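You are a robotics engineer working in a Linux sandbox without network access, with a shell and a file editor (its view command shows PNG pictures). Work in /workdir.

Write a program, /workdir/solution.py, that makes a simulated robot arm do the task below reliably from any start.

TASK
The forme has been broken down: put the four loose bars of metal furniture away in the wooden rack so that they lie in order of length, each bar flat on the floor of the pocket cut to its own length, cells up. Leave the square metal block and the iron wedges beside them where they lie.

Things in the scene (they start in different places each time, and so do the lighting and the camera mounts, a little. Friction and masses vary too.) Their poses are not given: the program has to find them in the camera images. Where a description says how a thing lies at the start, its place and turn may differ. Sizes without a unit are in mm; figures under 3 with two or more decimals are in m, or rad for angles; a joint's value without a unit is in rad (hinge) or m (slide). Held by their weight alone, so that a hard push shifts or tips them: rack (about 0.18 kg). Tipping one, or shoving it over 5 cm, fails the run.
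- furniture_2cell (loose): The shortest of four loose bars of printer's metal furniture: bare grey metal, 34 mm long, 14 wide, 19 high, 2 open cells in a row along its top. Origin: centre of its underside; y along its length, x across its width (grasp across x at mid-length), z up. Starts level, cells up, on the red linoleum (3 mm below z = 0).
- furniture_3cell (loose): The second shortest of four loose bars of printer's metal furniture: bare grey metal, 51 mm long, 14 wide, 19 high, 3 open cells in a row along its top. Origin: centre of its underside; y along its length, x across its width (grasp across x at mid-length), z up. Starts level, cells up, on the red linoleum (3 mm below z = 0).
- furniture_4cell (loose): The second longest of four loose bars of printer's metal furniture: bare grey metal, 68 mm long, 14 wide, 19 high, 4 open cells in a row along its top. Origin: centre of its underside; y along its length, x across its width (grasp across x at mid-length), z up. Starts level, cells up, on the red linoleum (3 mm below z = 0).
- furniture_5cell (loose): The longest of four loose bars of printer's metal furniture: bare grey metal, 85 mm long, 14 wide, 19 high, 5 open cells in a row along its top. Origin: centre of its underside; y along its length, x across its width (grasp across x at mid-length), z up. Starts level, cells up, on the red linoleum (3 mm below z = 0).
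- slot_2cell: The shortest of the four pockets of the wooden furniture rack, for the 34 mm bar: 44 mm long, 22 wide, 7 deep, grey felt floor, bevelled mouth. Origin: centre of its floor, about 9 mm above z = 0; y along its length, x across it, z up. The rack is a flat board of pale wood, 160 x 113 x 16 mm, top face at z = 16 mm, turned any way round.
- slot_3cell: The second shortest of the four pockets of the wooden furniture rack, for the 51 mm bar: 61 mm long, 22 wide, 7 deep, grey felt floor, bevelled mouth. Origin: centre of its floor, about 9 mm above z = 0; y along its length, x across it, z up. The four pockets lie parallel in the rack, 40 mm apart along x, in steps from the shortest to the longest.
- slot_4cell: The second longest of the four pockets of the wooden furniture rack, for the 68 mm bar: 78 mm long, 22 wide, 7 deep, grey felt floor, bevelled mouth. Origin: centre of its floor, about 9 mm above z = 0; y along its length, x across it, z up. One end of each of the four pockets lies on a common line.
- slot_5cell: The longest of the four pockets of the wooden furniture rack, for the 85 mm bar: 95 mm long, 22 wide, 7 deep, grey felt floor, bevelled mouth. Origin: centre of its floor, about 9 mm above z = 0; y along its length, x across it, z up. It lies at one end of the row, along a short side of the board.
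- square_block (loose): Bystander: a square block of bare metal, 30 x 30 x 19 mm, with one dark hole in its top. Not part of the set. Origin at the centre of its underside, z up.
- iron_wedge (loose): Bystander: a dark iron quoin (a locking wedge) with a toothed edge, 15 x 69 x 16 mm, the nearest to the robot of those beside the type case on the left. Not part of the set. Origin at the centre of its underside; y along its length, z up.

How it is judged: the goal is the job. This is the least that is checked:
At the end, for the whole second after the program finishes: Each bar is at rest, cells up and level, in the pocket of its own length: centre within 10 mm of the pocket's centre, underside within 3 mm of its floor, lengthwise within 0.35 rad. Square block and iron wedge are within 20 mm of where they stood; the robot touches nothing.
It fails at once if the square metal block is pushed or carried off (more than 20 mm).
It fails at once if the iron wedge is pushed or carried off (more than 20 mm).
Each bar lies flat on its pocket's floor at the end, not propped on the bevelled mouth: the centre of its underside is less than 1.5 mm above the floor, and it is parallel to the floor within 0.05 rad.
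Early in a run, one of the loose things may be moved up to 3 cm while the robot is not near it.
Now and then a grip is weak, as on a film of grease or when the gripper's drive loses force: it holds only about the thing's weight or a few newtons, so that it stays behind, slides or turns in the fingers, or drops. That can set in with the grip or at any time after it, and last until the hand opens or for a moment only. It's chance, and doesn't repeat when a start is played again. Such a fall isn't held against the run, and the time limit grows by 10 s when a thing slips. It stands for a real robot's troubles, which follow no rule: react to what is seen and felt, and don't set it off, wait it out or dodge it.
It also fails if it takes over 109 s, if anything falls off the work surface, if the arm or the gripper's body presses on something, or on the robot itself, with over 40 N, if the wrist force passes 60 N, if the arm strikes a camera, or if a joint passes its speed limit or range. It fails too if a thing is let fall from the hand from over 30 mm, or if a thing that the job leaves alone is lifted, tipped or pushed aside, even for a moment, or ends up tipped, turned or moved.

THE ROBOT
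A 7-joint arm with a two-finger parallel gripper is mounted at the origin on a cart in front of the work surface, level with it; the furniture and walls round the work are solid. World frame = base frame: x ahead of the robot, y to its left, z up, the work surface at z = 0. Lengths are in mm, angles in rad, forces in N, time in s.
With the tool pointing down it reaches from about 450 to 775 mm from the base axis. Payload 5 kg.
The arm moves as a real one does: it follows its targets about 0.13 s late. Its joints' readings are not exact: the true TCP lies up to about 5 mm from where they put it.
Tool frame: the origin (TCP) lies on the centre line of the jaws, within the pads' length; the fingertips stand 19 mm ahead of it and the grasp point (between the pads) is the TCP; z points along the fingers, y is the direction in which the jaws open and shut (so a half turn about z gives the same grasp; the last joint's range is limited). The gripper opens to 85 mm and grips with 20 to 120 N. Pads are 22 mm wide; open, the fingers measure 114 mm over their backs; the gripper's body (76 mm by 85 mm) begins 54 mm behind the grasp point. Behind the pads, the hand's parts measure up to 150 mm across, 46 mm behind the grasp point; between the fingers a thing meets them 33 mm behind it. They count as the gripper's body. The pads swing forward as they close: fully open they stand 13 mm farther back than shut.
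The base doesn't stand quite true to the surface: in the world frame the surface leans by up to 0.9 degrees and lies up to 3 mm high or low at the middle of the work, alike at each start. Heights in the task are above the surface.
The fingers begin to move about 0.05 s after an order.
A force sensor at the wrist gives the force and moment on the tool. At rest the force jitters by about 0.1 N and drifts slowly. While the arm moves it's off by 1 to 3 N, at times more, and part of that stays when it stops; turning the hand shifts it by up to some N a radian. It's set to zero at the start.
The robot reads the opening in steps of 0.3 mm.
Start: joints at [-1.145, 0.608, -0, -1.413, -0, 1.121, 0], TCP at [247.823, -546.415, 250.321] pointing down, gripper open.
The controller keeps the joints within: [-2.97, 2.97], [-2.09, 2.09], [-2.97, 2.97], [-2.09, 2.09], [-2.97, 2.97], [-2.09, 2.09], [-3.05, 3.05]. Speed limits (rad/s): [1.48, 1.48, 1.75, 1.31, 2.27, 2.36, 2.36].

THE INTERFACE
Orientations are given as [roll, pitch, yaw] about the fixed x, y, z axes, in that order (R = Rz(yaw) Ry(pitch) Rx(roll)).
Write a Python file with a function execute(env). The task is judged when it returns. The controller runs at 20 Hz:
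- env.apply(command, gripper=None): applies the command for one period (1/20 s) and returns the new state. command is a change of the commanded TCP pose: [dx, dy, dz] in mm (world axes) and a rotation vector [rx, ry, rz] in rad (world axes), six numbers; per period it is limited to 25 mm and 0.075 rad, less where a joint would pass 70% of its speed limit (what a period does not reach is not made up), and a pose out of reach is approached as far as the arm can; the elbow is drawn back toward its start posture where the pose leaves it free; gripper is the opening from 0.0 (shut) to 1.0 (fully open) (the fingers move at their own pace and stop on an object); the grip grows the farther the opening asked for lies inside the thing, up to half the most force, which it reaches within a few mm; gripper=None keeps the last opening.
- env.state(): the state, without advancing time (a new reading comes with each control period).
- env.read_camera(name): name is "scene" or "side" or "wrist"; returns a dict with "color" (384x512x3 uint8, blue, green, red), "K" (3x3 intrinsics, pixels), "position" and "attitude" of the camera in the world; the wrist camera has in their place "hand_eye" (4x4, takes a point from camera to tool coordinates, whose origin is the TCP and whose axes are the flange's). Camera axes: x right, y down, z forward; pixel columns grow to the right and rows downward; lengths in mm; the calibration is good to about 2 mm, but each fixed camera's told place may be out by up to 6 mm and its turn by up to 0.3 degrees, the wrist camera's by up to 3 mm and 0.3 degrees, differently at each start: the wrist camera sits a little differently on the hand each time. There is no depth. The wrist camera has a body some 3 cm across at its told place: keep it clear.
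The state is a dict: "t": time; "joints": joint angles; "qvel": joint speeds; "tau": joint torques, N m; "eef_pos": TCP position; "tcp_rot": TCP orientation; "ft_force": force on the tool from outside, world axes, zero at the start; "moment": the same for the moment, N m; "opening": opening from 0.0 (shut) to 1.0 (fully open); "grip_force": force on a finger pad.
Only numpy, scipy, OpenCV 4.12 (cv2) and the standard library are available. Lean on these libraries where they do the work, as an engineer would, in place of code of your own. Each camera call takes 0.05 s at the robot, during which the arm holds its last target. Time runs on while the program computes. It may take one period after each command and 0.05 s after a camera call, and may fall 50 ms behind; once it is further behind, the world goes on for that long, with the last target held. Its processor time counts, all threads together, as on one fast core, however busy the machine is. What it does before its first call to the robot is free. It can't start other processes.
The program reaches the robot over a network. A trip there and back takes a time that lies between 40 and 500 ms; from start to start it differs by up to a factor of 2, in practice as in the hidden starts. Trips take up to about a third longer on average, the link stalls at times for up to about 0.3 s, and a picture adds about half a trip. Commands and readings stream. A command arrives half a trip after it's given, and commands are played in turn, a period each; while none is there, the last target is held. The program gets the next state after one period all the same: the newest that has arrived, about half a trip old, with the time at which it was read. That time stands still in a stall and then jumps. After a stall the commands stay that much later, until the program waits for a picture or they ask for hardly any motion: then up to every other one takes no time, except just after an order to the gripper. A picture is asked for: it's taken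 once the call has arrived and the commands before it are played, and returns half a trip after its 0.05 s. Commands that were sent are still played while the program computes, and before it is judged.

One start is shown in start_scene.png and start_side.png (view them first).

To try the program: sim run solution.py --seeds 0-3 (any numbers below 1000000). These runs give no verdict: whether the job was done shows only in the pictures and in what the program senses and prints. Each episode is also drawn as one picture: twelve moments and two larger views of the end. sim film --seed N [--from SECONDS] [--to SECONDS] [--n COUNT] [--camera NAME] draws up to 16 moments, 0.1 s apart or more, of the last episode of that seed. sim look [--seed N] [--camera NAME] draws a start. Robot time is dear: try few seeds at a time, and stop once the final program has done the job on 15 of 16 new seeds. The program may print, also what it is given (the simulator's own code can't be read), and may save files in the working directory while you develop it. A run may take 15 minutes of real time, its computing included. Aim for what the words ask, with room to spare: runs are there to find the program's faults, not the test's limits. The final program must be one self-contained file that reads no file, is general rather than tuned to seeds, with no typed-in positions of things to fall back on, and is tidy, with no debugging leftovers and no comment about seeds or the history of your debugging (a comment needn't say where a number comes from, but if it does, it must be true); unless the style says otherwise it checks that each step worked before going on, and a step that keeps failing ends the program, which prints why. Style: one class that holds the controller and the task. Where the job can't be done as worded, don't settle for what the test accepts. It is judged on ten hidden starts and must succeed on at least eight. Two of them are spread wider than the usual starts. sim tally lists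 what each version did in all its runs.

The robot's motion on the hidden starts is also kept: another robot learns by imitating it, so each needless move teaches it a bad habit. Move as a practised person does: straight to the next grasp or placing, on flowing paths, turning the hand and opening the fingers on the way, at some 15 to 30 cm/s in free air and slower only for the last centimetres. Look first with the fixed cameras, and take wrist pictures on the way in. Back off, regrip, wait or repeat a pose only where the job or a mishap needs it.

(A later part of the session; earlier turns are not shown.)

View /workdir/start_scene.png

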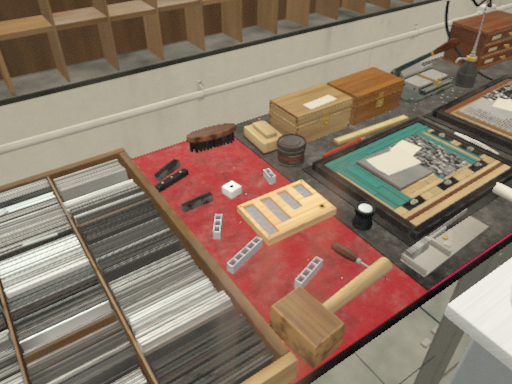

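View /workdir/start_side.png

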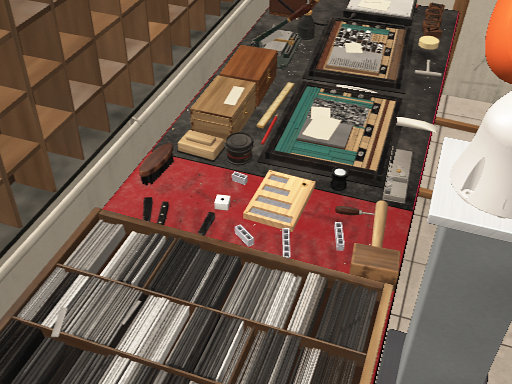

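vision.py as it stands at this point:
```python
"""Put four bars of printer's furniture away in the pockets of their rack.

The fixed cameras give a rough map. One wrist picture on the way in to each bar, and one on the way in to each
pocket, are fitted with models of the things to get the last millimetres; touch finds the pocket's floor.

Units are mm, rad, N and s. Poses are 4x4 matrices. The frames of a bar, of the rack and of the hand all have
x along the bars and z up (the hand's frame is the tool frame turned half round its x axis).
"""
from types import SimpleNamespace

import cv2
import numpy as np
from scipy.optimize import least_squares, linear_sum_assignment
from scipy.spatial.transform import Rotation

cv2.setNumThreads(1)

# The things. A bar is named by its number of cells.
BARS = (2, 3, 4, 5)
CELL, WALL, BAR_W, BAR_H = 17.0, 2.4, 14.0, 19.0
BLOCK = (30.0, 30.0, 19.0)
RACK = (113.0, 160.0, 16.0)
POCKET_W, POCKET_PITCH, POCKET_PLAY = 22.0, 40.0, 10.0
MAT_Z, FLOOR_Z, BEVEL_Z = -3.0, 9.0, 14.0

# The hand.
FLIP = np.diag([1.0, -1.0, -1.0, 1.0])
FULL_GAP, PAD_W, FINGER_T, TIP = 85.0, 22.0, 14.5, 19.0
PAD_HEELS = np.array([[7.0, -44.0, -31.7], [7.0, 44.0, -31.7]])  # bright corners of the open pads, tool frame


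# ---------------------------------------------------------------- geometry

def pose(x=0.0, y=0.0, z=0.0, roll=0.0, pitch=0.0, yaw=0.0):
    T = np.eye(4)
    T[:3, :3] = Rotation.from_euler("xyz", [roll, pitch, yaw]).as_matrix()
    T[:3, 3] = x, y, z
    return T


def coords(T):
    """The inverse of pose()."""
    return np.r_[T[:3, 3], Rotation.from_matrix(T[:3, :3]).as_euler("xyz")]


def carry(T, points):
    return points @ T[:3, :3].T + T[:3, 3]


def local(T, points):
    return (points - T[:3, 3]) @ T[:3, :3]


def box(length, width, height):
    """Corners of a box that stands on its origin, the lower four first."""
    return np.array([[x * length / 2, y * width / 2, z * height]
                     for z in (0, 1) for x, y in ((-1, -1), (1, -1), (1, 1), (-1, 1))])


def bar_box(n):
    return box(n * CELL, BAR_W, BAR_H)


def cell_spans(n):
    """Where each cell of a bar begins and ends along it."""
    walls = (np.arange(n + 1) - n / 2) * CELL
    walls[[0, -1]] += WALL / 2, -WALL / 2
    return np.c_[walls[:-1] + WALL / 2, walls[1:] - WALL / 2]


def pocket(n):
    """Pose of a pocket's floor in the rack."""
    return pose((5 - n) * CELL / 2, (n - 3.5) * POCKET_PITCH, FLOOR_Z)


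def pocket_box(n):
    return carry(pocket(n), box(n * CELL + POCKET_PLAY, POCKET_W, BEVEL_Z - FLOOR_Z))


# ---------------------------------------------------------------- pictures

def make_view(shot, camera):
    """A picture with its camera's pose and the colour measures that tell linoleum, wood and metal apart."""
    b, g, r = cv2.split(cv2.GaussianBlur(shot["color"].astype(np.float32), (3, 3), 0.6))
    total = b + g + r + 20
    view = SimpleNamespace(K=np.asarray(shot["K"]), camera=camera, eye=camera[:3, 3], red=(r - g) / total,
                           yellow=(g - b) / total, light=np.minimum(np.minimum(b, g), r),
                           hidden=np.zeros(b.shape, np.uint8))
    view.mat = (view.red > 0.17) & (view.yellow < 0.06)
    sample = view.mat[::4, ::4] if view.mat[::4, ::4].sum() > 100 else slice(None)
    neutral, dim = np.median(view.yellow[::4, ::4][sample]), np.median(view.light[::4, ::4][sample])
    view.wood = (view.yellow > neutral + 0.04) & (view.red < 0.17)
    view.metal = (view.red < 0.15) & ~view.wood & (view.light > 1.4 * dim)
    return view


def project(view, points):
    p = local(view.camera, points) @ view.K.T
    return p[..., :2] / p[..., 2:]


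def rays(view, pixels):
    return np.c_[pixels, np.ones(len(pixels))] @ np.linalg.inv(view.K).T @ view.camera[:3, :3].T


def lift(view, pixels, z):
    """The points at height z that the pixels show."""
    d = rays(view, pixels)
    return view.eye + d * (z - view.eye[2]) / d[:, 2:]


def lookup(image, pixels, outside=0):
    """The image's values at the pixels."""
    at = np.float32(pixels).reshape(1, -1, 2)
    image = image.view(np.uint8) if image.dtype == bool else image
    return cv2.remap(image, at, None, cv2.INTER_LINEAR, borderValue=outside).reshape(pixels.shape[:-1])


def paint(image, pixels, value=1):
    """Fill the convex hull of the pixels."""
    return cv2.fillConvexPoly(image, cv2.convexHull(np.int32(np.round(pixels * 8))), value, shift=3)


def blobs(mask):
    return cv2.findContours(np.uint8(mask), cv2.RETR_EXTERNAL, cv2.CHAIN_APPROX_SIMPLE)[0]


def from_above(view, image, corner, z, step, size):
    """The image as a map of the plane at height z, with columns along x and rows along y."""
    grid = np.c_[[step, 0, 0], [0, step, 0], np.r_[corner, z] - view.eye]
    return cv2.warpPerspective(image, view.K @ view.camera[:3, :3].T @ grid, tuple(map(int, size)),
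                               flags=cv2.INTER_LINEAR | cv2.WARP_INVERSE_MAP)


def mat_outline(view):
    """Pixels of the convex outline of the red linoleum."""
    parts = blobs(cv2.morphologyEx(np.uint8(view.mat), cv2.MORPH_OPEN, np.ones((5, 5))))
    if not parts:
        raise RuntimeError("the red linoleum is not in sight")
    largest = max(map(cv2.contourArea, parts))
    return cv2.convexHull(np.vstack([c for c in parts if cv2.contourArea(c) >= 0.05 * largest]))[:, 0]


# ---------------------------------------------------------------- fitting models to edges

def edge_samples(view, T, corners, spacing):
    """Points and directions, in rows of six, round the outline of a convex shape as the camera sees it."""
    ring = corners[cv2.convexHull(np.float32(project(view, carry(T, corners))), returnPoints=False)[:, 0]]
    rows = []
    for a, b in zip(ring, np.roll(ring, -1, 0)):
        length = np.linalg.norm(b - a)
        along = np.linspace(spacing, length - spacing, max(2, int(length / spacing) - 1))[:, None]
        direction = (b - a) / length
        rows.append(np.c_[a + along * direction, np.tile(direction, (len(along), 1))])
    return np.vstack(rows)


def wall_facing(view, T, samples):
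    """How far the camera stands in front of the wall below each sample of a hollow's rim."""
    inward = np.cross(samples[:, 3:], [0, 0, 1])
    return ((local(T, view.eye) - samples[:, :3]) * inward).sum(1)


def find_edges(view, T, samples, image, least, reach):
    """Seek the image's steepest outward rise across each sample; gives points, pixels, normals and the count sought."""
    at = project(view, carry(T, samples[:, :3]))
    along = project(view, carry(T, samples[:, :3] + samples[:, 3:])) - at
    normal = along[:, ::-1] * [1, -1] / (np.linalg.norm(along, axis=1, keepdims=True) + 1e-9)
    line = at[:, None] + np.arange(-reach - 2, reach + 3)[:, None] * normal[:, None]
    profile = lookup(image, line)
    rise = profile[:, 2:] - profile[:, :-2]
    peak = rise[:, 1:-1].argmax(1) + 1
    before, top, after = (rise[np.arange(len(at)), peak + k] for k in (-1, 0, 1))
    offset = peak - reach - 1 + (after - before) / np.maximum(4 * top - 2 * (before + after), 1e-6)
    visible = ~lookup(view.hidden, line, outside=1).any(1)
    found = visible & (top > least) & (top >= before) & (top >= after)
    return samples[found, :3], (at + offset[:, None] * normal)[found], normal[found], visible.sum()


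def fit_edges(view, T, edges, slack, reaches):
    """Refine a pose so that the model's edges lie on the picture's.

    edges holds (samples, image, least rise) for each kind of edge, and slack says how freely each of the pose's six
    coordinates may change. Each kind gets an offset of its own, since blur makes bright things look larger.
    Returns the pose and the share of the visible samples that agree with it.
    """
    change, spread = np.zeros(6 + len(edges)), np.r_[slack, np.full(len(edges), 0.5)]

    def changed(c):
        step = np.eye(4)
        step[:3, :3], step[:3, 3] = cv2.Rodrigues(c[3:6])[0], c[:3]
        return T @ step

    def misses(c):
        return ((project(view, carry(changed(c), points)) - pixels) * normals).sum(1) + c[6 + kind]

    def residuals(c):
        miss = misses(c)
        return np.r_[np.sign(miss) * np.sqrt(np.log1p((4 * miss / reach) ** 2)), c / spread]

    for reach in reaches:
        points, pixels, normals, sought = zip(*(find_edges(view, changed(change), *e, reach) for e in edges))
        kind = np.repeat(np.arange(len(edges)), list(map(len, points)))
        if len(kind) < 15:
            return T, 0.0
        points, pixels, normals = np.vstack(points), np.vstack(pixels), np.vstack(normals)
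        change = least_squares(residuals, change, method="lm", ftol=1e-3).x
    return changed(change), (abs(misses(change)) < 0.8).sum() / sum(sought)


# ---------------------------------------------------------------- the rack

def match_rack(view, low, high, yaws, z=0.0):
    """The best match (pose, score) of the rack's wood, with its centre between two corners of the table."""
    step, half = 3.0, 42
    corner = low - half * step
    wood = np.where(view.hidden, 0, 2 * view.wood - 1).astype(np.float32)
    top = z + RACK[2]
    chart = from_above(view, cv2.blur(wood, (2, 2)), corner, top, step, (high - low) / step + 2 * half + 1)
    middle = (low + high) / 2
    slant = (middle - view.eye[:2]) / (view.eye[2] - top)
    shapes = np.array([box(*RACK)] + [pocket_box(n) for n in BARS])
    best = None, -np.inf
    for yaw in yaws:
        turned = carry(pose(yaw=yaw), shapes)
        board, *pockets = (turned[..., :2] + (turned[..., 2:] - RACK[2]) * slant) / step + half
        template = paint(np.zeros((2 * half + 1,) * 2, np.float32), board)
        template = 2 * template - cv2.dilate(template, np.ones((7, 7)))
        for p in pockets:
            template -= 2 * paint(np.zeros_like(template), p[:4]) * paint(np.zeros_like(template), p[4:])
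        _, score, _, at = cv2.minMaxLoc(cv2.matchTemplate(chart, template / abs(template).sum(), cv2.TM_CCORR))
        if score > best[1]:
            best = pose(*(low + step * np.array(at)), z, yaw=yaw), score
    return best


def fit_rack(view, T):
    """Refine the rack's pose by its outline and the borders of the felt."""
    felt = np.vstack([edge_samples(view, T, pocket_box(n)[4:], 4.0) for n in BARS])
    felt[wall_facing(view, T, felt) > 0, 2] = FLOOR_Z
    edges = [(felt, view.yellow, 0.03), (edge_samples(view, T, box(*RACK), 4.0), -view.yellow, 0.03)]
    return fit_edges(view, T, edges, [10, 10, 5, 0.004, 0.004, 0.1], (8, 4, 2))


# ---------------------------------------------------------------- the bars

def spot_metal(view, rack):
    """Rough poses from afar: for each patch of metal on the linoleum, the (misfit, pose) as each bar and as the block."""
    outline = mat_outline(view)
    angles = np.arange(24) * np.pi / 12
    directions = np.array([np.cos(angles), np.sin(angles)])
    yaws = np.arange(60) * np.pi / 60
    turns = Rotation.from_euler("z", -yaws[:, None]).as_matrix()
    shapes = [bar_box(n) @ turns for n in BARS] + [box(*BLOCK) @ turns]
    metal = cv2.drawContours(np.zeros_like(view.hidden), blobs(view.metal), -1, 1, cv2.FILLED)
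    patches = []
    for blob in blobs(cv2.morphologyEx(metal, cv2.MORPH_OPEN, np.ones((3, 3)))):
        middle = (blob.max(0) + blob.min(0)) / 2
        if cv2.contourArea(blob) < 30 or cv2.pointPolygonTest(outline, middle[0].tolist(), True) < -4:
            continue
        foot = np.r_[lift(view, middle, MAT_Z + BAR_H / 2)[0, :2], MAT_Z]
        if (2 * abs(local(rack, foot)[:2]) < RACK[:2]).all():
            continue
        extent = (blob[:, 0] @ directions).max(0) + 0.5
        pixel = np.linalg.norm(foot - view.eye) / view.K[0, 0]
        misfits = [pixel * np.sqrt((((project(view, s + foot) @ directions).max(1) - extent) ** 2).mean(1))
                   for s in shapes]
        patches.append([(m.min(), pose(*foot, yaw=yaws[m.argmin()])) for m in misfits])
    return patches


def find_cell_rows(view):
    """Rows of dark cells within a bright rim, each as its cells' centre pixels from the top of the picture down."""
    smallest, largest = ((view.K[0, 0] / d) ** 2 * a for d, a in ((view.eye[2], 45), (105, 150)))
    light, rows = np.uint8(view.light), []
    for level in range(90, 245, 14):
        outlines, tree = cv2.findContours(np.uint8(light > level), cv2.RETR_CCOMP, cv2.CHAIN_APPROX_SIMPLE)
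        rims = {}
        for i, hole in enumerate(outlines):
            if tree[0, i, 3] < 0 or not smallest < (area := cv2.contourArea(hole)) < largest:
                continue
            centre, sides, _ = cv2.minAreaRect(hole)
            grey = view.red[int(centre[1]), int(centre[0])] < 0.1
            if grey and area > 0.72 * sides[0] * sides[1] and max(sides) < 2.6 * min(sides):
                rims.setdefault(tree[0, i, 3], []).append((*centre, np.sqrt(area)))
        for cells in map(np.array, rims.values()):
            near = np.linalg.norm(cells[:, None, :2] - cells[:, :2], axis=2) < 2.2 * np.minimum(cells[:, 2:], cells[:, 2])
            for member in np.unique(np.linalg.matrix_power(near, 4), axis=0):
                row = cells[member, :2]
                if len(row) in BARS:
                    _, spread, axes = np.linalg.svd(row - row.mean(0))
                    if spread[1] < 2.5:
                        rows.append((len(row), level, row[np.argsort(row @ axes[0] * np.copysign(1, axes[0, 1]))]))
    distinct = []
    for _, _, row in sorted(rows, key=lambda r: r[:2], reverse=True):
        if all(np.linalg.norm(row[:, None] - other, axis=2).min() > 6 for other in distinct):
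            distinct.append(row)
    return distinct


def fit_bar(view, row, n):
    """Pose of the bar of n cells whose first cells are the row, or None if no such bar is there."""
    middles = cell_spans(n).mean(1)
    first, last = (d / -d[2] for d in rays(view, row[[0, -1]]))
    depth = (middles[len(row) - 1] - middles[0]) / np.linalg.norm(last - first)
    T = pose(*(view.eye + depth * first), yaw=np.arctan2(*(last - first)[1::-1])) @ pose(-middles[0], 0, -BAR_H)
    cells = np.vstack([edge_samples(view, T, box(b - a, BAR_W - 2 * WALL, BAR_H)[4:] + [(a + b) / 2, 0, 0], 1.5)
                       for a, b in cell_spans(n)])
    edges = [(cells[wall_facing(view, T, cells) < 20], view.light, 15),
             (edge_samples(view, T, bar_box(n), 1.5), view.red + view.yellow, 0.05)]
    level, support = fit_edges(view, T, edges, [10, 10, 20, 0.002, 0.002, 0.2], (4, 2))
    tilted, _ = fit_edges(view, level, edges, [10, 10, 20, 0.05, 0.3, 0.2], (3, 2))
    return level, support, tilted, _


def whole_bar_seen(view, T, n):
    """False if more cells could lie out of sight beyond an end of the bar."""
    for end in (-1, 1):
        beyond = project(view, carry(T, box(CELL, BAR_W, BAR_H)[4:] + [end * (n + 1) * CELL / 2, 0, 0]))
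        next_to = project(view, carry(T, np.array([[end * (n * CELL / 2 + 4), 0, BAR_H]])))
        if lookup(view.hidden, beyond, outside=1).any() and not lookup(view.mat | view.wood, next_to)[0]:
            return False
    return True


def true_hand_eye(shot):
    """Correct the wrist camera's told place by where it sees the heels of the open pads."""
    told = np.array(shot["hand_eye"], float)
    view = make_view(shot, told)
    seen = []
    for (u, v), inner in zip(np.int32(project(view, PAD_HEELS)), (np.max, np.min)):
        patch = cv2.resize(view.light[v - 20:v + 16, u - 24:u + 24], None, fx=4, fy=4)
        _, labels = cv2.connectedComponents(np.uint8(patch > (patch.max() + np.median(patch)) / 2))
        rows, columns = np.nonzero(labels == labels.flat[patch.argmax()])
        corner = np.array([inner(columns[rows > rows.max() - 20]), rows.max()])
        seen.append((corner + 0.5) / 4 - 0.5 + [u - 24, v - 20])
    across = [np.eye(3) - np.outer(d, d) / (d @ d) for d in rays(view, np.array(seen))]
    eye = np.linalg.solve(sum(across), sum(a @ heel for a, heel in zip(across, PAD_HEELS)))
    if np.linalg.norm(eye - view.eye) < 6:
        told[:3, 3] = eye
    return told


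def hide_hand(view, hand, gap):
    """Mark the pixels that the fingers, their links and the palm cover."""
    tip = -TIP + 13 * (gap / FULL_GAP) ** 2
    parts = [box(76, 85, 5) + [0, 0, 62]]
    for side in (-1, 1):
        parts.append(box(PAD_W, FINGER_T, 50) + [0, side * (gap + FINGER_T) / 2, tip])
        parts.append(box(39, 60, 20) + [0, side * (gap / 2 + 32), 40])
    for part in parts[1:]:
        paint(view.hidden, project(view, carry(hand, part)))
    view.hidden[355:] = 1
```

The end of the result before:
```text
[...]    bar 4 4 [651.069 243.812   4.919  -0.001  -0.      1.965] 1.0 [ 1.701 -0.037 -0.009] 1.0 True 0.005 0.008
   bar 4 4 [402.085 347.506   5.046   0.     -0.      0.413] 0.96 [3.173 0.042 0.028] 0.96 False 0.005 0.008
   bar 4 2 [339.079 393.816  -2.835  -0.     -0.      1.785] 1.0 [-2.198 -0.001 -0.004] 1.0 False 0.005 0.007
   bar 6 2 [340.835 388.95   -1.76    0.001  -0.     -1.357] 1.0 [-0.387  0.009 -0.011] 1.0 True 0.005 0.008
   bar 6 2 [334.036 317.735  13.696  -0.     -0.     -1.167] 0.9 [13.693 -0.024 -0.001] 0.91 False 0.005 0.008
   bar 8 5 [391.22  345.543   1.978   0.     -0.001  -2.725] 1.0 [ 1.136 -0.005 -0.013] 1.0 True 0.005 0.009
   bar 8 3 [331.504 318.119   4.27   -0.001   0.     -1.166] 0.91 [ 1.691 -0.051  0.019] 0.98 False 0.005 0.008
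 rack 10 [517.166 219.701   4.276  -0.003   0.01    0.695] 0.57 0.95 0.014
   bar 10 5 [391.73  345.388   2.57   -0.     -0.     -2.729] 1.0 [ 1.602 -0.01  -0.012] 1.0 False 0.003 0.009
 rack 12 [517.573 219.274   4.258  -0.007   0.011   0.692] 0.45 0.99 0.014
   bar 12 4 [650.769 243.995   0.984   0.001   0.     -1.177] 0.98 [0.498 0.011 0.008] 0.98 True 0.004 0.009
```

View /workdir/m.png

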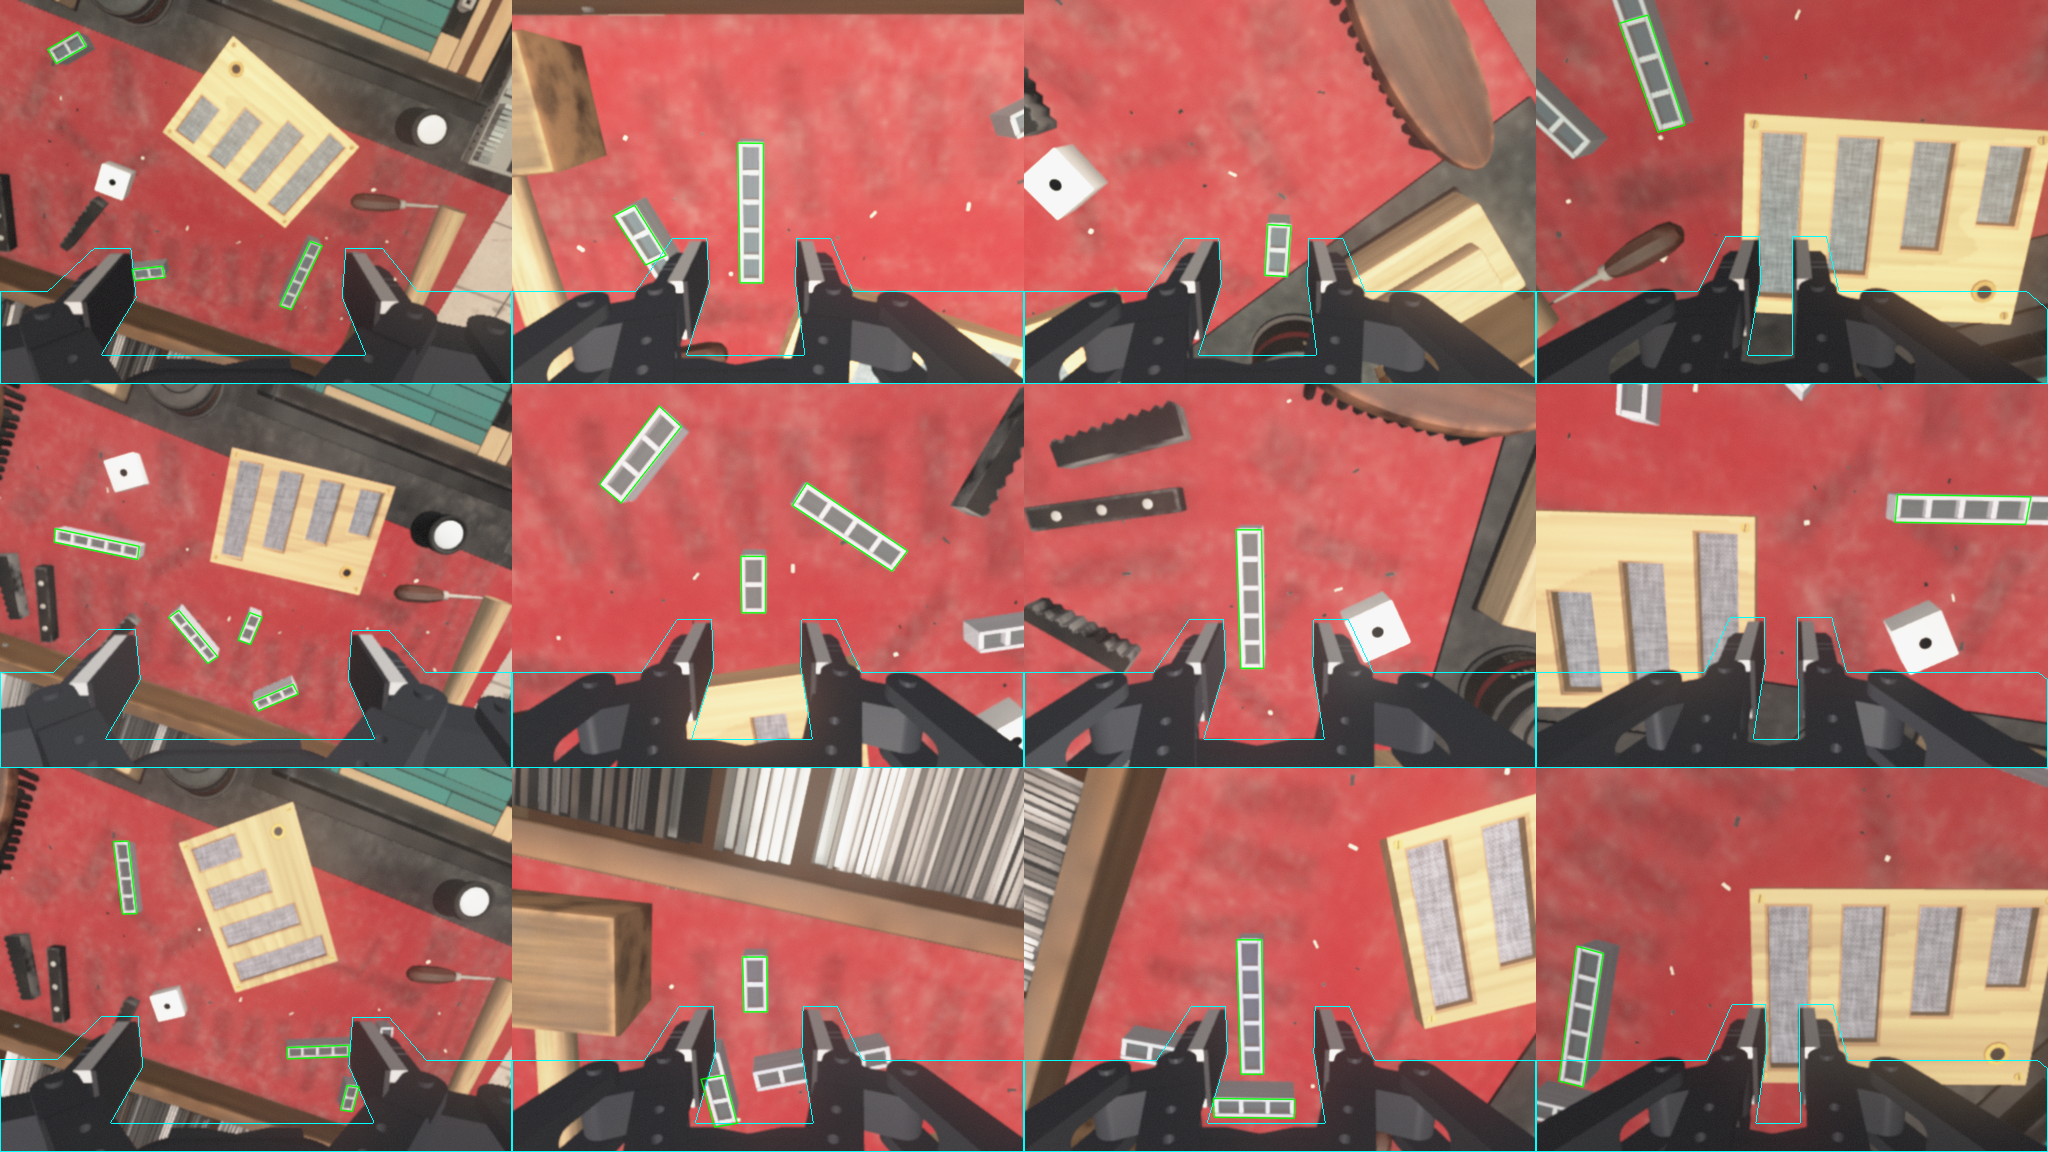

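```bash
cd /workdir; python3 - <<'E'
s=open('vision.py').read()
s=s.replace("yellow=(g - b) / total, light=","yellow=(g - b) / total, warm=r - b, light=")
s=s.replace("view.red + view.yellow, 0.05)]","view.warm, 14)]")
s=s.replace("""    tilted, _ = fit_edges(view, level, edges, [10, 10, 20, 0.05, 0.3, 0.2], (3, 2))
    return level, support, tilted, _
""","""    free, free_support = fit_edges(view, level, edges, [10, 10, 20, 0.1, 0.3, 0.2], (4, 3, 2))
    return (free, free_support) if tilt(free) > 0.04 + 0.12 / n else (level, support)
""")
s=s.replace('"""Pose of the bar of n cells whose first cells are the row, or None if no such bar is there."""','"""Pose of the bar of n cells whose first cells are the row, and the share of its edges that agree."""')
s=s.replace('''def carry(T''','''def tilt(T):
    return np.arccos(min(1.0, T[2, 2]))


def carry(T''')
s=s.replace('''    parts = [box(76, 85, 5) + [0, 0, 62]]
    for side in (-1, 1):
        parts.append(box(PAD_W, FINGER_T, 50) + [0, side * (gap + FINGER_T) / 2, tip])
        parts.append(box(39, 60, 20) + [0, side * (gap / 2 + 32), 40])
    for part in parts[1:]:
        paint(view.hidden, project(view, carry(hand, part)))
''','''    for side in (-1, 1):
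        finger = box(PAD_W, FINGER_T, 50) + [0, side * (gap + FINGER_T) / 2, tip]
        link = box(39, 60, 20) + [0, side * (gap / 2 + 32), 40]
        for part in (finger, link):
            paint(view.hidden, project(view, carry(hand, part)))
''')
s=s.replace('''def lookup(''','''def at_height(view, T, z):
    """A bar's pose slid along the line of sight to its top until its underside is at height z."""
    sight = T[:3, 3] + BAR_H * T[:3, 2] - view.eye
    return pose(*(sight * (z - T[2, 3]) / sight[2])) @ T


def lookup(''')
open('vision.py','w').write(s)
E
cat > job.py <<'E'


# ---------------------------------------------------------------- paths

PERIOD = 0.05
SPEED, ACCELERATION, TURN_RATE = 290.0, 900.0, 1.4
JOINT_RATES = 0.62 * np.array([1.48, 1.48, 1.31, 2.36, 2.36])  # joints 1, 2, 4, 6 and 7
WRIST_RANGE = 2.7
GRIP_Z = TIP + 9.0  # TCP above a held bar's underside: the fingertips stay above the rack
LOOK_GAP, GRASP_GAP = 40.0, 25.0
LOW_CLEAR, HIGH_CLEAR = 42.0, 64.0  # heights that clear the filled rack, and the tools that stand around
MAX_TRIES = 5


def arm_joints(path):
    """Rough angles of joints 1, 2, 4, 6 and 7 along a path, for pacing it."""
    azimuth = np.arctan2(path[:, 1], path[:, 0])
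    out, up = np.hypot(path[:, 0], path[:, 1]), path[:, 2] - 80
    elbow = 2 * np.arccos(np.minimum(np.hypot(out, up) / 820, 0.995))
    shoulder = np.arctan2(out, up) - elbow / 2
    return np.c_[azimuth, shoulder, elbow, shoulder + elbow, azimuth - path[:, 5]]


def round_corners(waypoints):
    """A dense path through the waypoints, each corner cut from the middle of one leg to the middle of the next."""
    u = np.linspace(0, 1, 40)[:, None]
    pieces, start = [], waypoints[0]
    for a, corner, b in zip(waypoints, waypoints[1:], waypoints[2:]):
        legs = np.linalg.norm((np.array([a, b]) - corner)[:, :3], axis=1) + 1e-6
        enter, leave = corner + (np.array([a, b]) - corner) * np.minimum(0.5, 1.2 * legs.min() / legs)[:, None]
        pieces += [start + u * (enter - start), (1 - u) ** 2 * enter + 2 * u * (1 - u) * corner + u ** 2 * leave]
        start = leave
    return np.vstack(pieces + [start + u * (waypoints[-1] - start)])


def pace(path, landing):
    """One target per period along the path, within the limits of speed; the last 15 mm at the landing speed."""
    scale = np.array([1, 1, 1, 150, 150, 150])
    path = path[np.r_[True, np.linalg.norm(np.diff(path, axis=0) * scale, axis=1) > 1e-4]]
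    if len(path) < 3:
        return path[-1:]
    steps = np.diff(path, axis=0)
    length, travel = np.linalg.norm(steps * scale, axis=1), np.linalg.norm(steps[:, :3], axis=1)
    left = length.sum() - np.cumsum(length)
    quickest = np.max([travel / np.where(left < 15, landing, SPEED), np.linalg.norm(steps[:, 3:], axis=1) / TURN_RATE,
                       (abs(np.diff(arm_joints(path), axis=0)) / JOINT_RATES).max(1)], axis=0)
    bend = np.linalg.norm(np.diff(steps * scale / length[:, None], axis=0), axis=1) * 2 / (length[1:] + length[:-1])
    speed = np.r_[0, np.minimum((length / quickest)[1:], np.sqrt(1.5 * ACCELERATION / (bend + 1e-9))), 0]
    for i in range(len(length)):
        speed[i + 1] = min(speed[i + 1], np.sqrt(speed[i] ** 2 + 2 * ACCELERATION * length[i]))
    for i in reversed(range(len(length))):
        speed[i] = min(speed[i], np.sqrt(speed[i + 1] ** 2 + 2 * ACCELERATION * length[i]))
    time = np.r_[0, np.cumsum(2 * length / (speed[1:] + speed[:-1]))]
    ticks = np.linspace(0, time[-1], int(np.ceil(time[-1] / PERIOD)) + 1)[1:]
    return np.column_stack([np.interp(ticks, time, column) for column in path.T])


def wrist_turns(T, period=np.pi):
    """The hand's yaws, a period apart, that line it up with a pose within the last joint's range."""
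    yaws = coords(T)[5] + period * np.arange(-2, 3)
    return yaws[abs(yaws - np.arctan2(T[1, 3], T[0, 3])) < WRIST_RANGE]


def facing(T, yaw):
    """The pose, turned end for end if that brings it nearer the yaw."""
    return T if np.cos(coords(T)[5] - yaw) > 0 else T @ pose(yaw=np.pi)


def unwound(T, yaw):
    """The pose's coordinates, with its yaw within half a turn of the given one."""
    q = coords(T)
    q[5] = yaw + (q[5] - yaw + np.pi) % (2 * np.pi) - np.pi
    return q


def raised(q, z):
    return np.r_[q[:2], max(q[2], z), q[3:]]


# ---------------------------------------------------------------- the robot and its job

class FurnitureJob:
    def __init__(self, env):
        self.env = env
        self.state = env.state()
        self.target = coords(self.hand())  # the commanded pose of the hand
        self.order = None                  # a finger gap still to be sent
        self.hand_eye = None
        self.rack = None
        self.bars = {}                     # last known pose of each bar
        self.stowed = set()
        self.heights = []                  # (x, y, height of the surface, its uncertainty)
        self.mat = None                    # outline of the linoleum
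        self.open_ground = None            # map of where nothing tall stands: corner, step, distance to the rest

    # ------------------------------------------------------------ control

    def hand(self):
        return pose(*self.state["eef_pos"], *self.state["tcp_rot"]) @ FLIP

    def gap(self):
        return self.state["opening"] * FULL_GAP

    def lag(self):
        """How far the hand is from its target, a turn counted at the camera's distance."""
        behind = unwound(self.hand(), self.target[5]) - self.target
        return np.linalg.norm(behind * [1, 1, 1, 100, 100, 100])

    def empty(self):
        return self.gap() < BAR_W - 4

    def step(self, target=None):
        """Command one period's motion, or hold still for a period."""
        target = self.target if target is None else target
        turn = Rotation.from_euler("xyz", target[3:]) * Rotation.from_euler("xyz", self.target[3:]).inv()
        gripper = None if self.order is None else self.order / FULL_GAP
        self.state = self.env.apply(np.r_[target[:3] - self.target[:3], turn.as_rotvec()], gripper)
        self.target, self.order = np.array(target), None

    def wait_for(self, condition, seconds):
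        for _ in range(round(seconds / PERIOD)):
            if condition():
                return True
            self.step()
        return condition()

    def move(self, *waypoints, landing=SPEED, gap=None, gap_at=0.0, stop=lambda: False):
        """Flow through the waypoints, setting the fingers a share of the way along. False if stop() cut it short."""
        targets = pace(round_corners([self.target, *waypoints]), landing)
        for i, target in enumerate(targets):
            if gap is not None and i == int(gap_at * len(targets)):
                self.order = gap
            self.step(target)
            if stop():
                return False
        return True

    def travel(self, goal, z, **options):
        """Go to the goal in an arch no lower than z, keeping away from the robot's base."""
        start, end = raised(self.target, z), raised(goal, z)
        between = [start + (end - start) * u for u in (0.25, 0.5, 0.75)]
        between = [np.r_[q[:2] * 500 / np.hypot(*q[:2]), q[2:]] for q in between if np.hypot(*q[:2]) < 440]
        waypoints = [start] * int(start[2] > self.target[2] + 1) + between + [end] * int(end[2] > goal[2] + 1)
        return self.move(*waypoints, goal, **options)

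    def pushed_back(self, force):
        """A test for the hand being pushed up by this much more than it is now."""
        rest = self.state["ft_force"][2]
        return lambda: self.state["ft_force"][2] - rest > force

    def grip(self):
        """Close the fingers; True if they hold something."""
        self.order = 0.0
        self.wait_for(lambda: self.state["grip_force"] > 15 or self.empty(), 0.9)
        return not self.empty()

    def release(self, gap):
        self.order = gap
        if not self.wait_for(lambda: self.gap() > gap - 6, 1.5):
            raise RuntimeError("the fingers do not open")

    def lower_to_touch(self, goal, margin):
        """Go down to a margin above the goal, then feel for the floor. False if the bar is lost on the way."""
        knocked = self.pushed_back(7)
        above = raised(goal, goal[2] + margin)
        self.move(raised(above, (self.target[2] + above[2]) / 2), above, landing=60,
                  stop=lambda: knocked() or self.empty())
        touched = self.pushed_back(2.5)
        while not (touched() or knocked() or self.empty()) and self.target[2] > goal[2] - 3.5:
            self.step(self.target - [0, 0, 8 * PERIOD, 0, 0, 0])
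        return not self.empty()

    # ------------------------------------------------------------ seeing

    def fixed_view(self, name):
        shot = self.env.read_camera(name)
        return make_view(shot, pose(*shot["position"], *shot["attitude"]))

    def wrist_view(self):
        """A wrist picture, taken as the hand comes to rest."""
        self.wait_for(lambda: self.lag() < 5, 0.8)
        shot = self.env.read_camera("wrist")
        self.state = self.env.state()
        if self.lag() > 1.5:
            self.wait_for(lambda: self.lag() < 0.3, 0.4)
            shot = self.env.read_camera("wrist")
            self.state = self.env.state()
            self.target = unwound(self.hand(), self.target[5])
        view = make_view(shot, self.hand() @ FLIP @ self.hand_eye)
        hide_hand(view, self.hand(), self.gap())
        return view

    def surface(self, T):
        """Height of the work surface under a pose, from a plane through all the heights measured so far."""
        rows = [np.array([1, x - T[0, 3], y - T[1, 3], z]) / doubt for x, y, z, doubt in self.heights]
        system = np.array(rows + [[0, 100, 0, 0], [0, 0, 100, 0]])
        return np.linalg.lstsq(system[:, :3], system[:, 3], rcond=None)[0][0]

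    def survey(self):
        """Find the linoleum, the rack and the bars with the fixed cameras."""
        self.hand_eye = true_hand_eye(self.env.read_camera("wrist"))
        views = [self.fixed_view("scene"), self.fixed_view("side")]
        self.mat = lift(views[0], mat_outline(views[0]), MAT_Z)[:, :2]
        low, high = self.mat.min(0) - 70, self.mat.max(0) + 70
        for view in views:
            rough, score = match_rack(view, low, high, np.arange(48) * np.pi / 24)
            self.rack, support = fit_rack(view, rough)
            if score > 0.55 and support > 0.7:
                break
        else:
            raise RuntimeError("the rack is not in sight")
        self.heights.append((*self.rack[:3, 3], 4.0))
        self.spot_bars(views, BARS)

        step = 4.0
        ground = from_above(views[0], np.uint8(views[0].mat), low, MAT_Z, step, (high - low) / step)
        paint(ground, (carry(self.rack, box(RACK[0] + 50, RACK[1] + 50, 0))[:, :2] - low) / step)
        ground = cv2.morphologyEx(ground, cv2.MORPH_CLOSE, cv2.getStructuringElement(cv2.MORPH_ELLIPSE, (17, 17)))
        self.open_ground = low, step, step * cv2.distanceTransform(ground, cv2.DIST_L2, 3)

    def spot_bars(self, views, wanted):
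        """Give each wanted bar the patch of metal that fits it best in either fixed camera."""
        things = []
        for patch in (p for view in views for p in spot_metal(view, self.rack)):
            twin = next((t for t in things if np.linalg.norm((t[0][1] - patch[0][1])[:3, 3]) < 20), None)
            if twin is None:
                things.append(patch)
            else:
                twin[:] = [min(pair, key=lambda fit: fit[0]) for pair in zip(twin, patch)]
        kinds = [BARS.index(n) for n in wanted] + [len(BARS)]
        misfits = np.array([[min(t[k][0], 6.0) for k in kinds] for t in things]).reshape(-1, len(kinds))
        for i, j in zip(*linear_sum_assignment(misfits)):
            if j < len(wanted) and misfits[i, j] < 6:
                self.bars[wanted[j]] = things[i][kinds[j]][1]

    def see_rack(self, view):
        """Update the rack's pose from a wrist picture; False if it cannot be made out."""
        q = coords(self.rack)
        for reach, turns in ((15, 1), (45, 6)):
            rough, score = match_rack(view, q[:2] - reach, q[:2] + reach, q[5] + 0.06 * np.arange(-turns, turns + 1), q[2])
            rack, support = fit_rack(view, rough)
            if score > 0.15 and support > 0.75:
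                self.rack = rack
                self.heights.append((*rack[:3, 3], 1.5))
                return True
        return False

    def see_bars(self, view):
        """Update the bars that a wrist picture shows whole and cells up, and return their names."""
        seen = []
        for row in find_cell_rows(view):
            n = len(row)
            bar, support = fit_bar(view, row, n)
            if support < 0.7 or not whole_bar_seen(view, bar, n):
                continue
            doubt = (np.linalg.norm(bar[:3, 3] - view.eye) / 200) ** 2 * 3.5 / (n - 1)
            if not self.over_rack(bar) and tilt(bar) < 0.05 and bar[2, 3] < self.surface(bar) + MAT_Z + 7 + 2 * doubt:
                self.heights.append((*bar[:2, 3], bar[2, 3] - MAT_Z, doubt))
                bar = at_height(view, bar, self.surface(bar) + MAT_Z)
            self.bars[n] = bar
            seen.append(n)
        return seen

    def see_held(self, view, n):
        """Pose in the hand of the bar between the fingers, or None if it cannot be made out."""
        hand = self.hand()
        for row in find_cell_rows(view):
            if len(row) <= n:
                bar, support = fit_bar(view, row, n)
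                held = facing(np.linalg.inv(hand) @ bar, 0)
                if support > 0.45 and abs(held[1, 3]) < 7 and abs(held[2, 3] + GRIP_Z) < 14:
                    return held
        return None

    def over_rack(self, T):
        return (2 * abs(local(self.rack, T[:3, 3])[:2]) < RACK[:2]).all()

    def seated(self, view, n):
        """Whether the bar, as this picture shows it, lies flat between its pocket's walls."""
        floor = self.rack @ pocket(n)
        bar = np.linalg.inv(floor) @ at_height(view, self.bars[n], floor[2, 3])
        inside = 2 * abs(carry(bar, bar_box(n))[:4, :2]) < [n * CELL + POCKET_PLAY + 0.5, POCKET_W + 1]
        return inside.all() and tilt(bar) < 0.1 and abs(self.bars[n][2, 3] - floor[2, 3]) < 5

    # ------------------------------------------------------------ the task

    def finger_room(self, n, shift=0.0, view=None):
        """Free space round the fingers when they straddle a bar this far from its middle."""
        bar = self.bars[n]
        grid = np.stack(np.meshgrid(np.arange(-16, 17, 2.0), np.r_[-34:-11, 12:35], [0.0]), -1).reshape(-1, 3)
        points = carry(bar, grid + [shift, 0, 0])
        taken = np.zeros(len(grid), bool)
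        for m, other in self.bars.items():
            if m != n:
                taken |= (2 * abs(local(other, points)[:, :2]) < [m * CELL, BAR_W]).all(1)
        if not self.over_rack(bar):
            taken |= (2 * abs(local(self.rack, points)[:, :2]) < RACK[:2]).all(1)
            if view is not None:
                things = paint(np.uint8(~view.mat & (view.hidden == 0)), project(view, carry(bar, bar_box(n))), 0)
                things = cv2.morphologyEx(things, cv2.MORPH_OPEN, np.ones((9, 9)))
                taken |= np.all([lookup(things, project(view, points + [0, 0, z])) for z in (1, 12)], axis=0)
        outside = abs(grid[taken, :2]) - [PAD_W / 2, GRASP_GAP / 2 + FINGER_T]
        return outside.max(1).min(initial=4.0)

    def next_bar(self):
        """The longest bar that has room for the fingers beside it."""
        left = [n for n in BARS if n not in self.stowed]
        return max(left, key=lambda n: (n in self.bars, n in self.bars and self.finger_room(n) > 0, n))

    def grasp_yaw(self, n):
        """The way round to take a bar that needs the least turning, there and on to its pocket."""
        ends = wrist_turns(self.rack @ pocket(n))
        return min(wrist_turns(self.bars[n]), key=lambda yaw: abs(yaw - self.target[5]) + abs(ends - yaw).min())

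    def pick(self, n):
        """Take a bar; returns what went wrong, if anything."""
        bar, yaw = self.bars[n], self.grasp_yaw(n)
        z = self.surface(bar) + HIGH_CLEAR + TIP
        self.travel(np.r_[bar[:2, 3], z, 0, 0, yaw], z, gap=LOOK_GAP, gap_at=0.4)
        view = self.wrist_view()
        if n not in self.see_bars(view):
            return "it is not where it was seen"
        shifts = sorted(np.arange(-2 * n, 2 * n + 1) * 2.5, key=abs)
        shift = max(shifts, key=lambda s: self.finger_room(n, s, view) - 0.1 * abs(s))
        gap = np.clip(GRASP_GAP + 2 * (self.finger_room(n, shift, view) - 2), BAR_W + 6, GRASP_GAP)
        goal = unwound(facing(self.bars[n] @ pose(shift, 0, GRIP_Z), yaw), yaw)
        if not self.move(raised(goal, goal[2] + 30), goal, landing=70, gap=gap, stop=self.pushed_back(8)):
            return "the fingers met something on the way down"
        self.wait_for(lambda: self.lag() < 5, 0.6)
        return None if self.grip() else "the fingers closed on nothing"

    def carry_height(self, n, goal):
        """Carry low over the open linoleum and the rack, and higher past anything else."""
        corner, step, room = self.open_ground
        line = np.linspace(self.target[:2], goal[:2], 20)[4:-2]
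        low = lookup(room, (line - corner) / step).min() > max(n * CELL / 2, 25)
        return self.surface(self.rack) + (LOW_CLEAR if low else HIGH_CLEAR) + GRIP_Z

    def place(self, n):
        """Lay the held bar in its pocket; returns what went wrong, if anything."""
        floor = self.rack @ pocket(n)
        yaw = min(wrist_turns(floor), key=lambda y: abs(y - self.target[5]))
        held = facing(np.linalg.inv(pose(*self.target)) @ self.bars[n], 0)
        goal = unwound(facing(floor, yaw) @ np.linalg.inv(held), yaw)
        hover = raised(goal, self.surface(self.rack) + LOW_CLEAR + GRIP_Z - 6)
        if not self.travel(hover, self.carry_height(n, goal), stop=self.empty):
            return "it slipped from the fingers"
        view = self.wrist_view()
        seen = self.see_held(view, n)
        held = held if seen is None else seen
        paint(view.hidden, project(view, carry(self.hand() @ held, bar_box(n))))
        if not self.see_rack(view):
            raise RuntimeError("the rack cannot be made out")
        goal = unwound(facing(self.rack @ pocket(n), yaw) @ np.linalg.inv(held), yaw)
        if not self.lower_to_touch(goal, 2.0 if seen is not None else 12.0):
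            return "it slipped from the fingers"
        self.release(GRASP_GAP)
        view = self.wrist_view()
        seen = self.see_held(view, n)
        if seen is None:
            return "it is not to be seen in its pocket"
        self.bars[n] = self.hand() @ seen
        if not self.seated(view, n):
            return "it does not lie flat in its pocket"
        self.stowed.add(n)
        return None

    def search(self, n):
        z = self.surface(self.rack) + 150
        self.travel(np.r_[self.hand()[:2, 3], z, 0, 0, self.target[5]], z, gap=LOOK_GAP, gap_at=0.4)
        view = self.wrist_view()
        if n not in self.see_bars(view):
            raise RuntimeError("lost")
        if self.see_rack(view) and self.seated(view, n):
            self.stowed.add(n)

    def run(self):
        self.survey()
        tries = dict.fromkeys(BARS, 0)
        while len(self.stowed) < len(BARS):
            n = self.next_bar()
            trouble = (self.pick(n) or self.place(n)) if n in self.bars else "it has not been seen"
            if trouble:
                print(f"{n}-cell bar: {trouble}")
                tries[n] += 1
                if tries[n] == MAX_TRIES:
                    raise RuntimeError(f"{MAX_TRIES} tries at the {n}-cell bar have failed")
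                self.search(n)
        self.move(raised(self.target, self.target[2] + 45))
        print("All four bars lie in their pockets.")


def execute(env):
    try:
        FurnitureJob(env).run()
    except RuntimeError as reason:
        print(f"Stopped: {reason}")
E
cat > harness.py <<'E'


import pickle as _pk, traceback as _tb
_execute = execute
class _Rec:
    def __init__(s, env): s.env, s.log = env, []
    def state(s):
        r = s.env.state(); s.log.append(('state', None, r)); return r
    def apply(s, c, g=None):
        r = s.env.apply(c, g); s.log.append(('apply', (np.array(c), g), r)); return r
    def read_camera(s, n):
        r = s.env.read_camera(n); s.log.append(('cam', n, r)); return r
def _trace(name, show):
    f = getattr(FurnitureJob, name)
    def g(self, *a, **k):
        r = f(self, *a, **k); print('   %.2f %s' % (self.state['t'], name), show(self, a, r)); return r
    setattr(FurnitureJob, name, g)
_c = lambda T: None if T is None else ' '.join('%.1f' % v for v in coords(T)[:3]) + ' ' + ' '.join('%.3f' % v for v in coords(T)[3:])
_trace('see_bars', lambda s, a, r: {n: _c(s.bars[n]) for n in r})
_trace('see_held', lambda s, a, r: _c(r))
_trace('see_rack', lambda s, a, r: (r, _c(s.rack)))
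_trace('lower_to_touch', lambda s, a, r: 'cmd %.1f at %.1f F %.1f' % (s.target[2] - a[0][2], s.state['eef_pos'][2] - a[0][2], s.state['ft_force'][2]))
_trace('seated', lambda s, a, r: (a[1], bool(r), _c(facing(np.linalg.inv(s.rack @ pocket(a[1])) @ s.bars[a[1]], 0))))
def execute(env):
    rec = _Rec(env)
    try: _execute(rec)
    except Exception: print(_tb.format_exc())
    finally:
        key = int(abs([r for k, n, r in rec.log if k == 'cam' and n == 'scene'][0]['position'].sum()) * 1000) % 100000
        print('log', key); _pk.dump(rec.log, open('data/run_%d.pkl' % key, 'wb'))
E
cat > build.sh <<'E'
cat vision.py job.py > solution.py; cat solution.py harness.py > dev.py
E
sh build.sh; sim run dev.py --seeds 0-1
```

```text
seed 0: ran (12.41 s)
  peaks (forces smoothed over 0.04 s; joint_speed as a share of its limit): {'wrist_N': 43.16, 'joint_speed': 0.6}
  printed:
       4.15 see_bars {5: '664.6 224.0 -1.4 -0.000 -0.000 1.004'}
       6.99 see_held 1.1 0.5 -27.8 0.014 0.010 0.002
       6.99 see_rack (True, '445.1 227.8 3.8 0.009 0.006 1.682')
       8.04 lower_to_touch cmd -2.4 at -0.8 F 8.8
       8.39 see_held 0.4 5.2 -28.1 0.023 0.016 -0.003
       8.39 seated (5, False, '0.9 -4.9 -2.2 -0.009 -0.006 -0.005')
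    5-cell bar: it does not lie flat in its pocket
       9.40 see_bars {5: '391.1 218.2 22.4 0.081 0.127 1.672'}
       9.40 see_rack (True, '453.2 229.2 6.7 -0.006 0.011 1.673')
       9.40 seated (5, False, '-4.8 2.8 7.0 0.086 0.116 0.000')
       10.23 see_bars {}
    5-cell bar: it is not where it was seen
       11.08 see_bars {}
    Stopped: lost
    log 75396
seed 1: ran (16.65 s, 0.07 s of it while the program computed)
  peaks (forces smoothed over 0.04 s; joint_speed as a share of its limit): {'wrist_N': 40.49, 'joint_speed': 0.6}
  printed:
       4.38 see_bars {5: '364.4 331.1 1.0 0.000 -0.000 1.562', 3: '303.3 312.2 1.2 0.000 0.000 2.034'}
       6.58 see_held 0.0 0.3 -28.7 0.002 0.017 0.001
       6.58 see_rack (True, '460.5 204.8 3.6 0.001 0.005 1.252')
       7.62 lower_to_touch cmd -2.8 at -1.3 F 13.6
       7.97 see_held -0.4 3.3 -28.2 0.002 0.020 -0.005
       7.97 seated (5, True, '0.9 -3.1 -1.8 -0.001 -0.004 -0.005')
       10.40 see_bars {4: '537.0 395.3 0.5 -0.002 -0.001 -2.646'}
       12.93 see_held -0.4 -0.0 -28.0 -0.002 -0.004 0.001
       12.93 see_rack (True, '464.0 202.4 4.5 0.003 0.016 1.247')
       13.88 lower_to_touch cmd -2.0 at -0.6 F 3.2
       14.22 see_held 5.5 -2.8 -19.8 0.072 -0.096 -0.006
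       14.22 seated (4, False, '6.0 -2.9 6.3 0.074 -0.092 -0.008')
    4-cell bar: it does not lie flat in its pocket
       15.26 see_bars {}
    Stopped: lost
    log 12351
seed 0 drawn, picture: /workdir/pics/film_6_0.png
seed 1 drawn, picture: /workdir/pics/film_6_1.png
2 run
```

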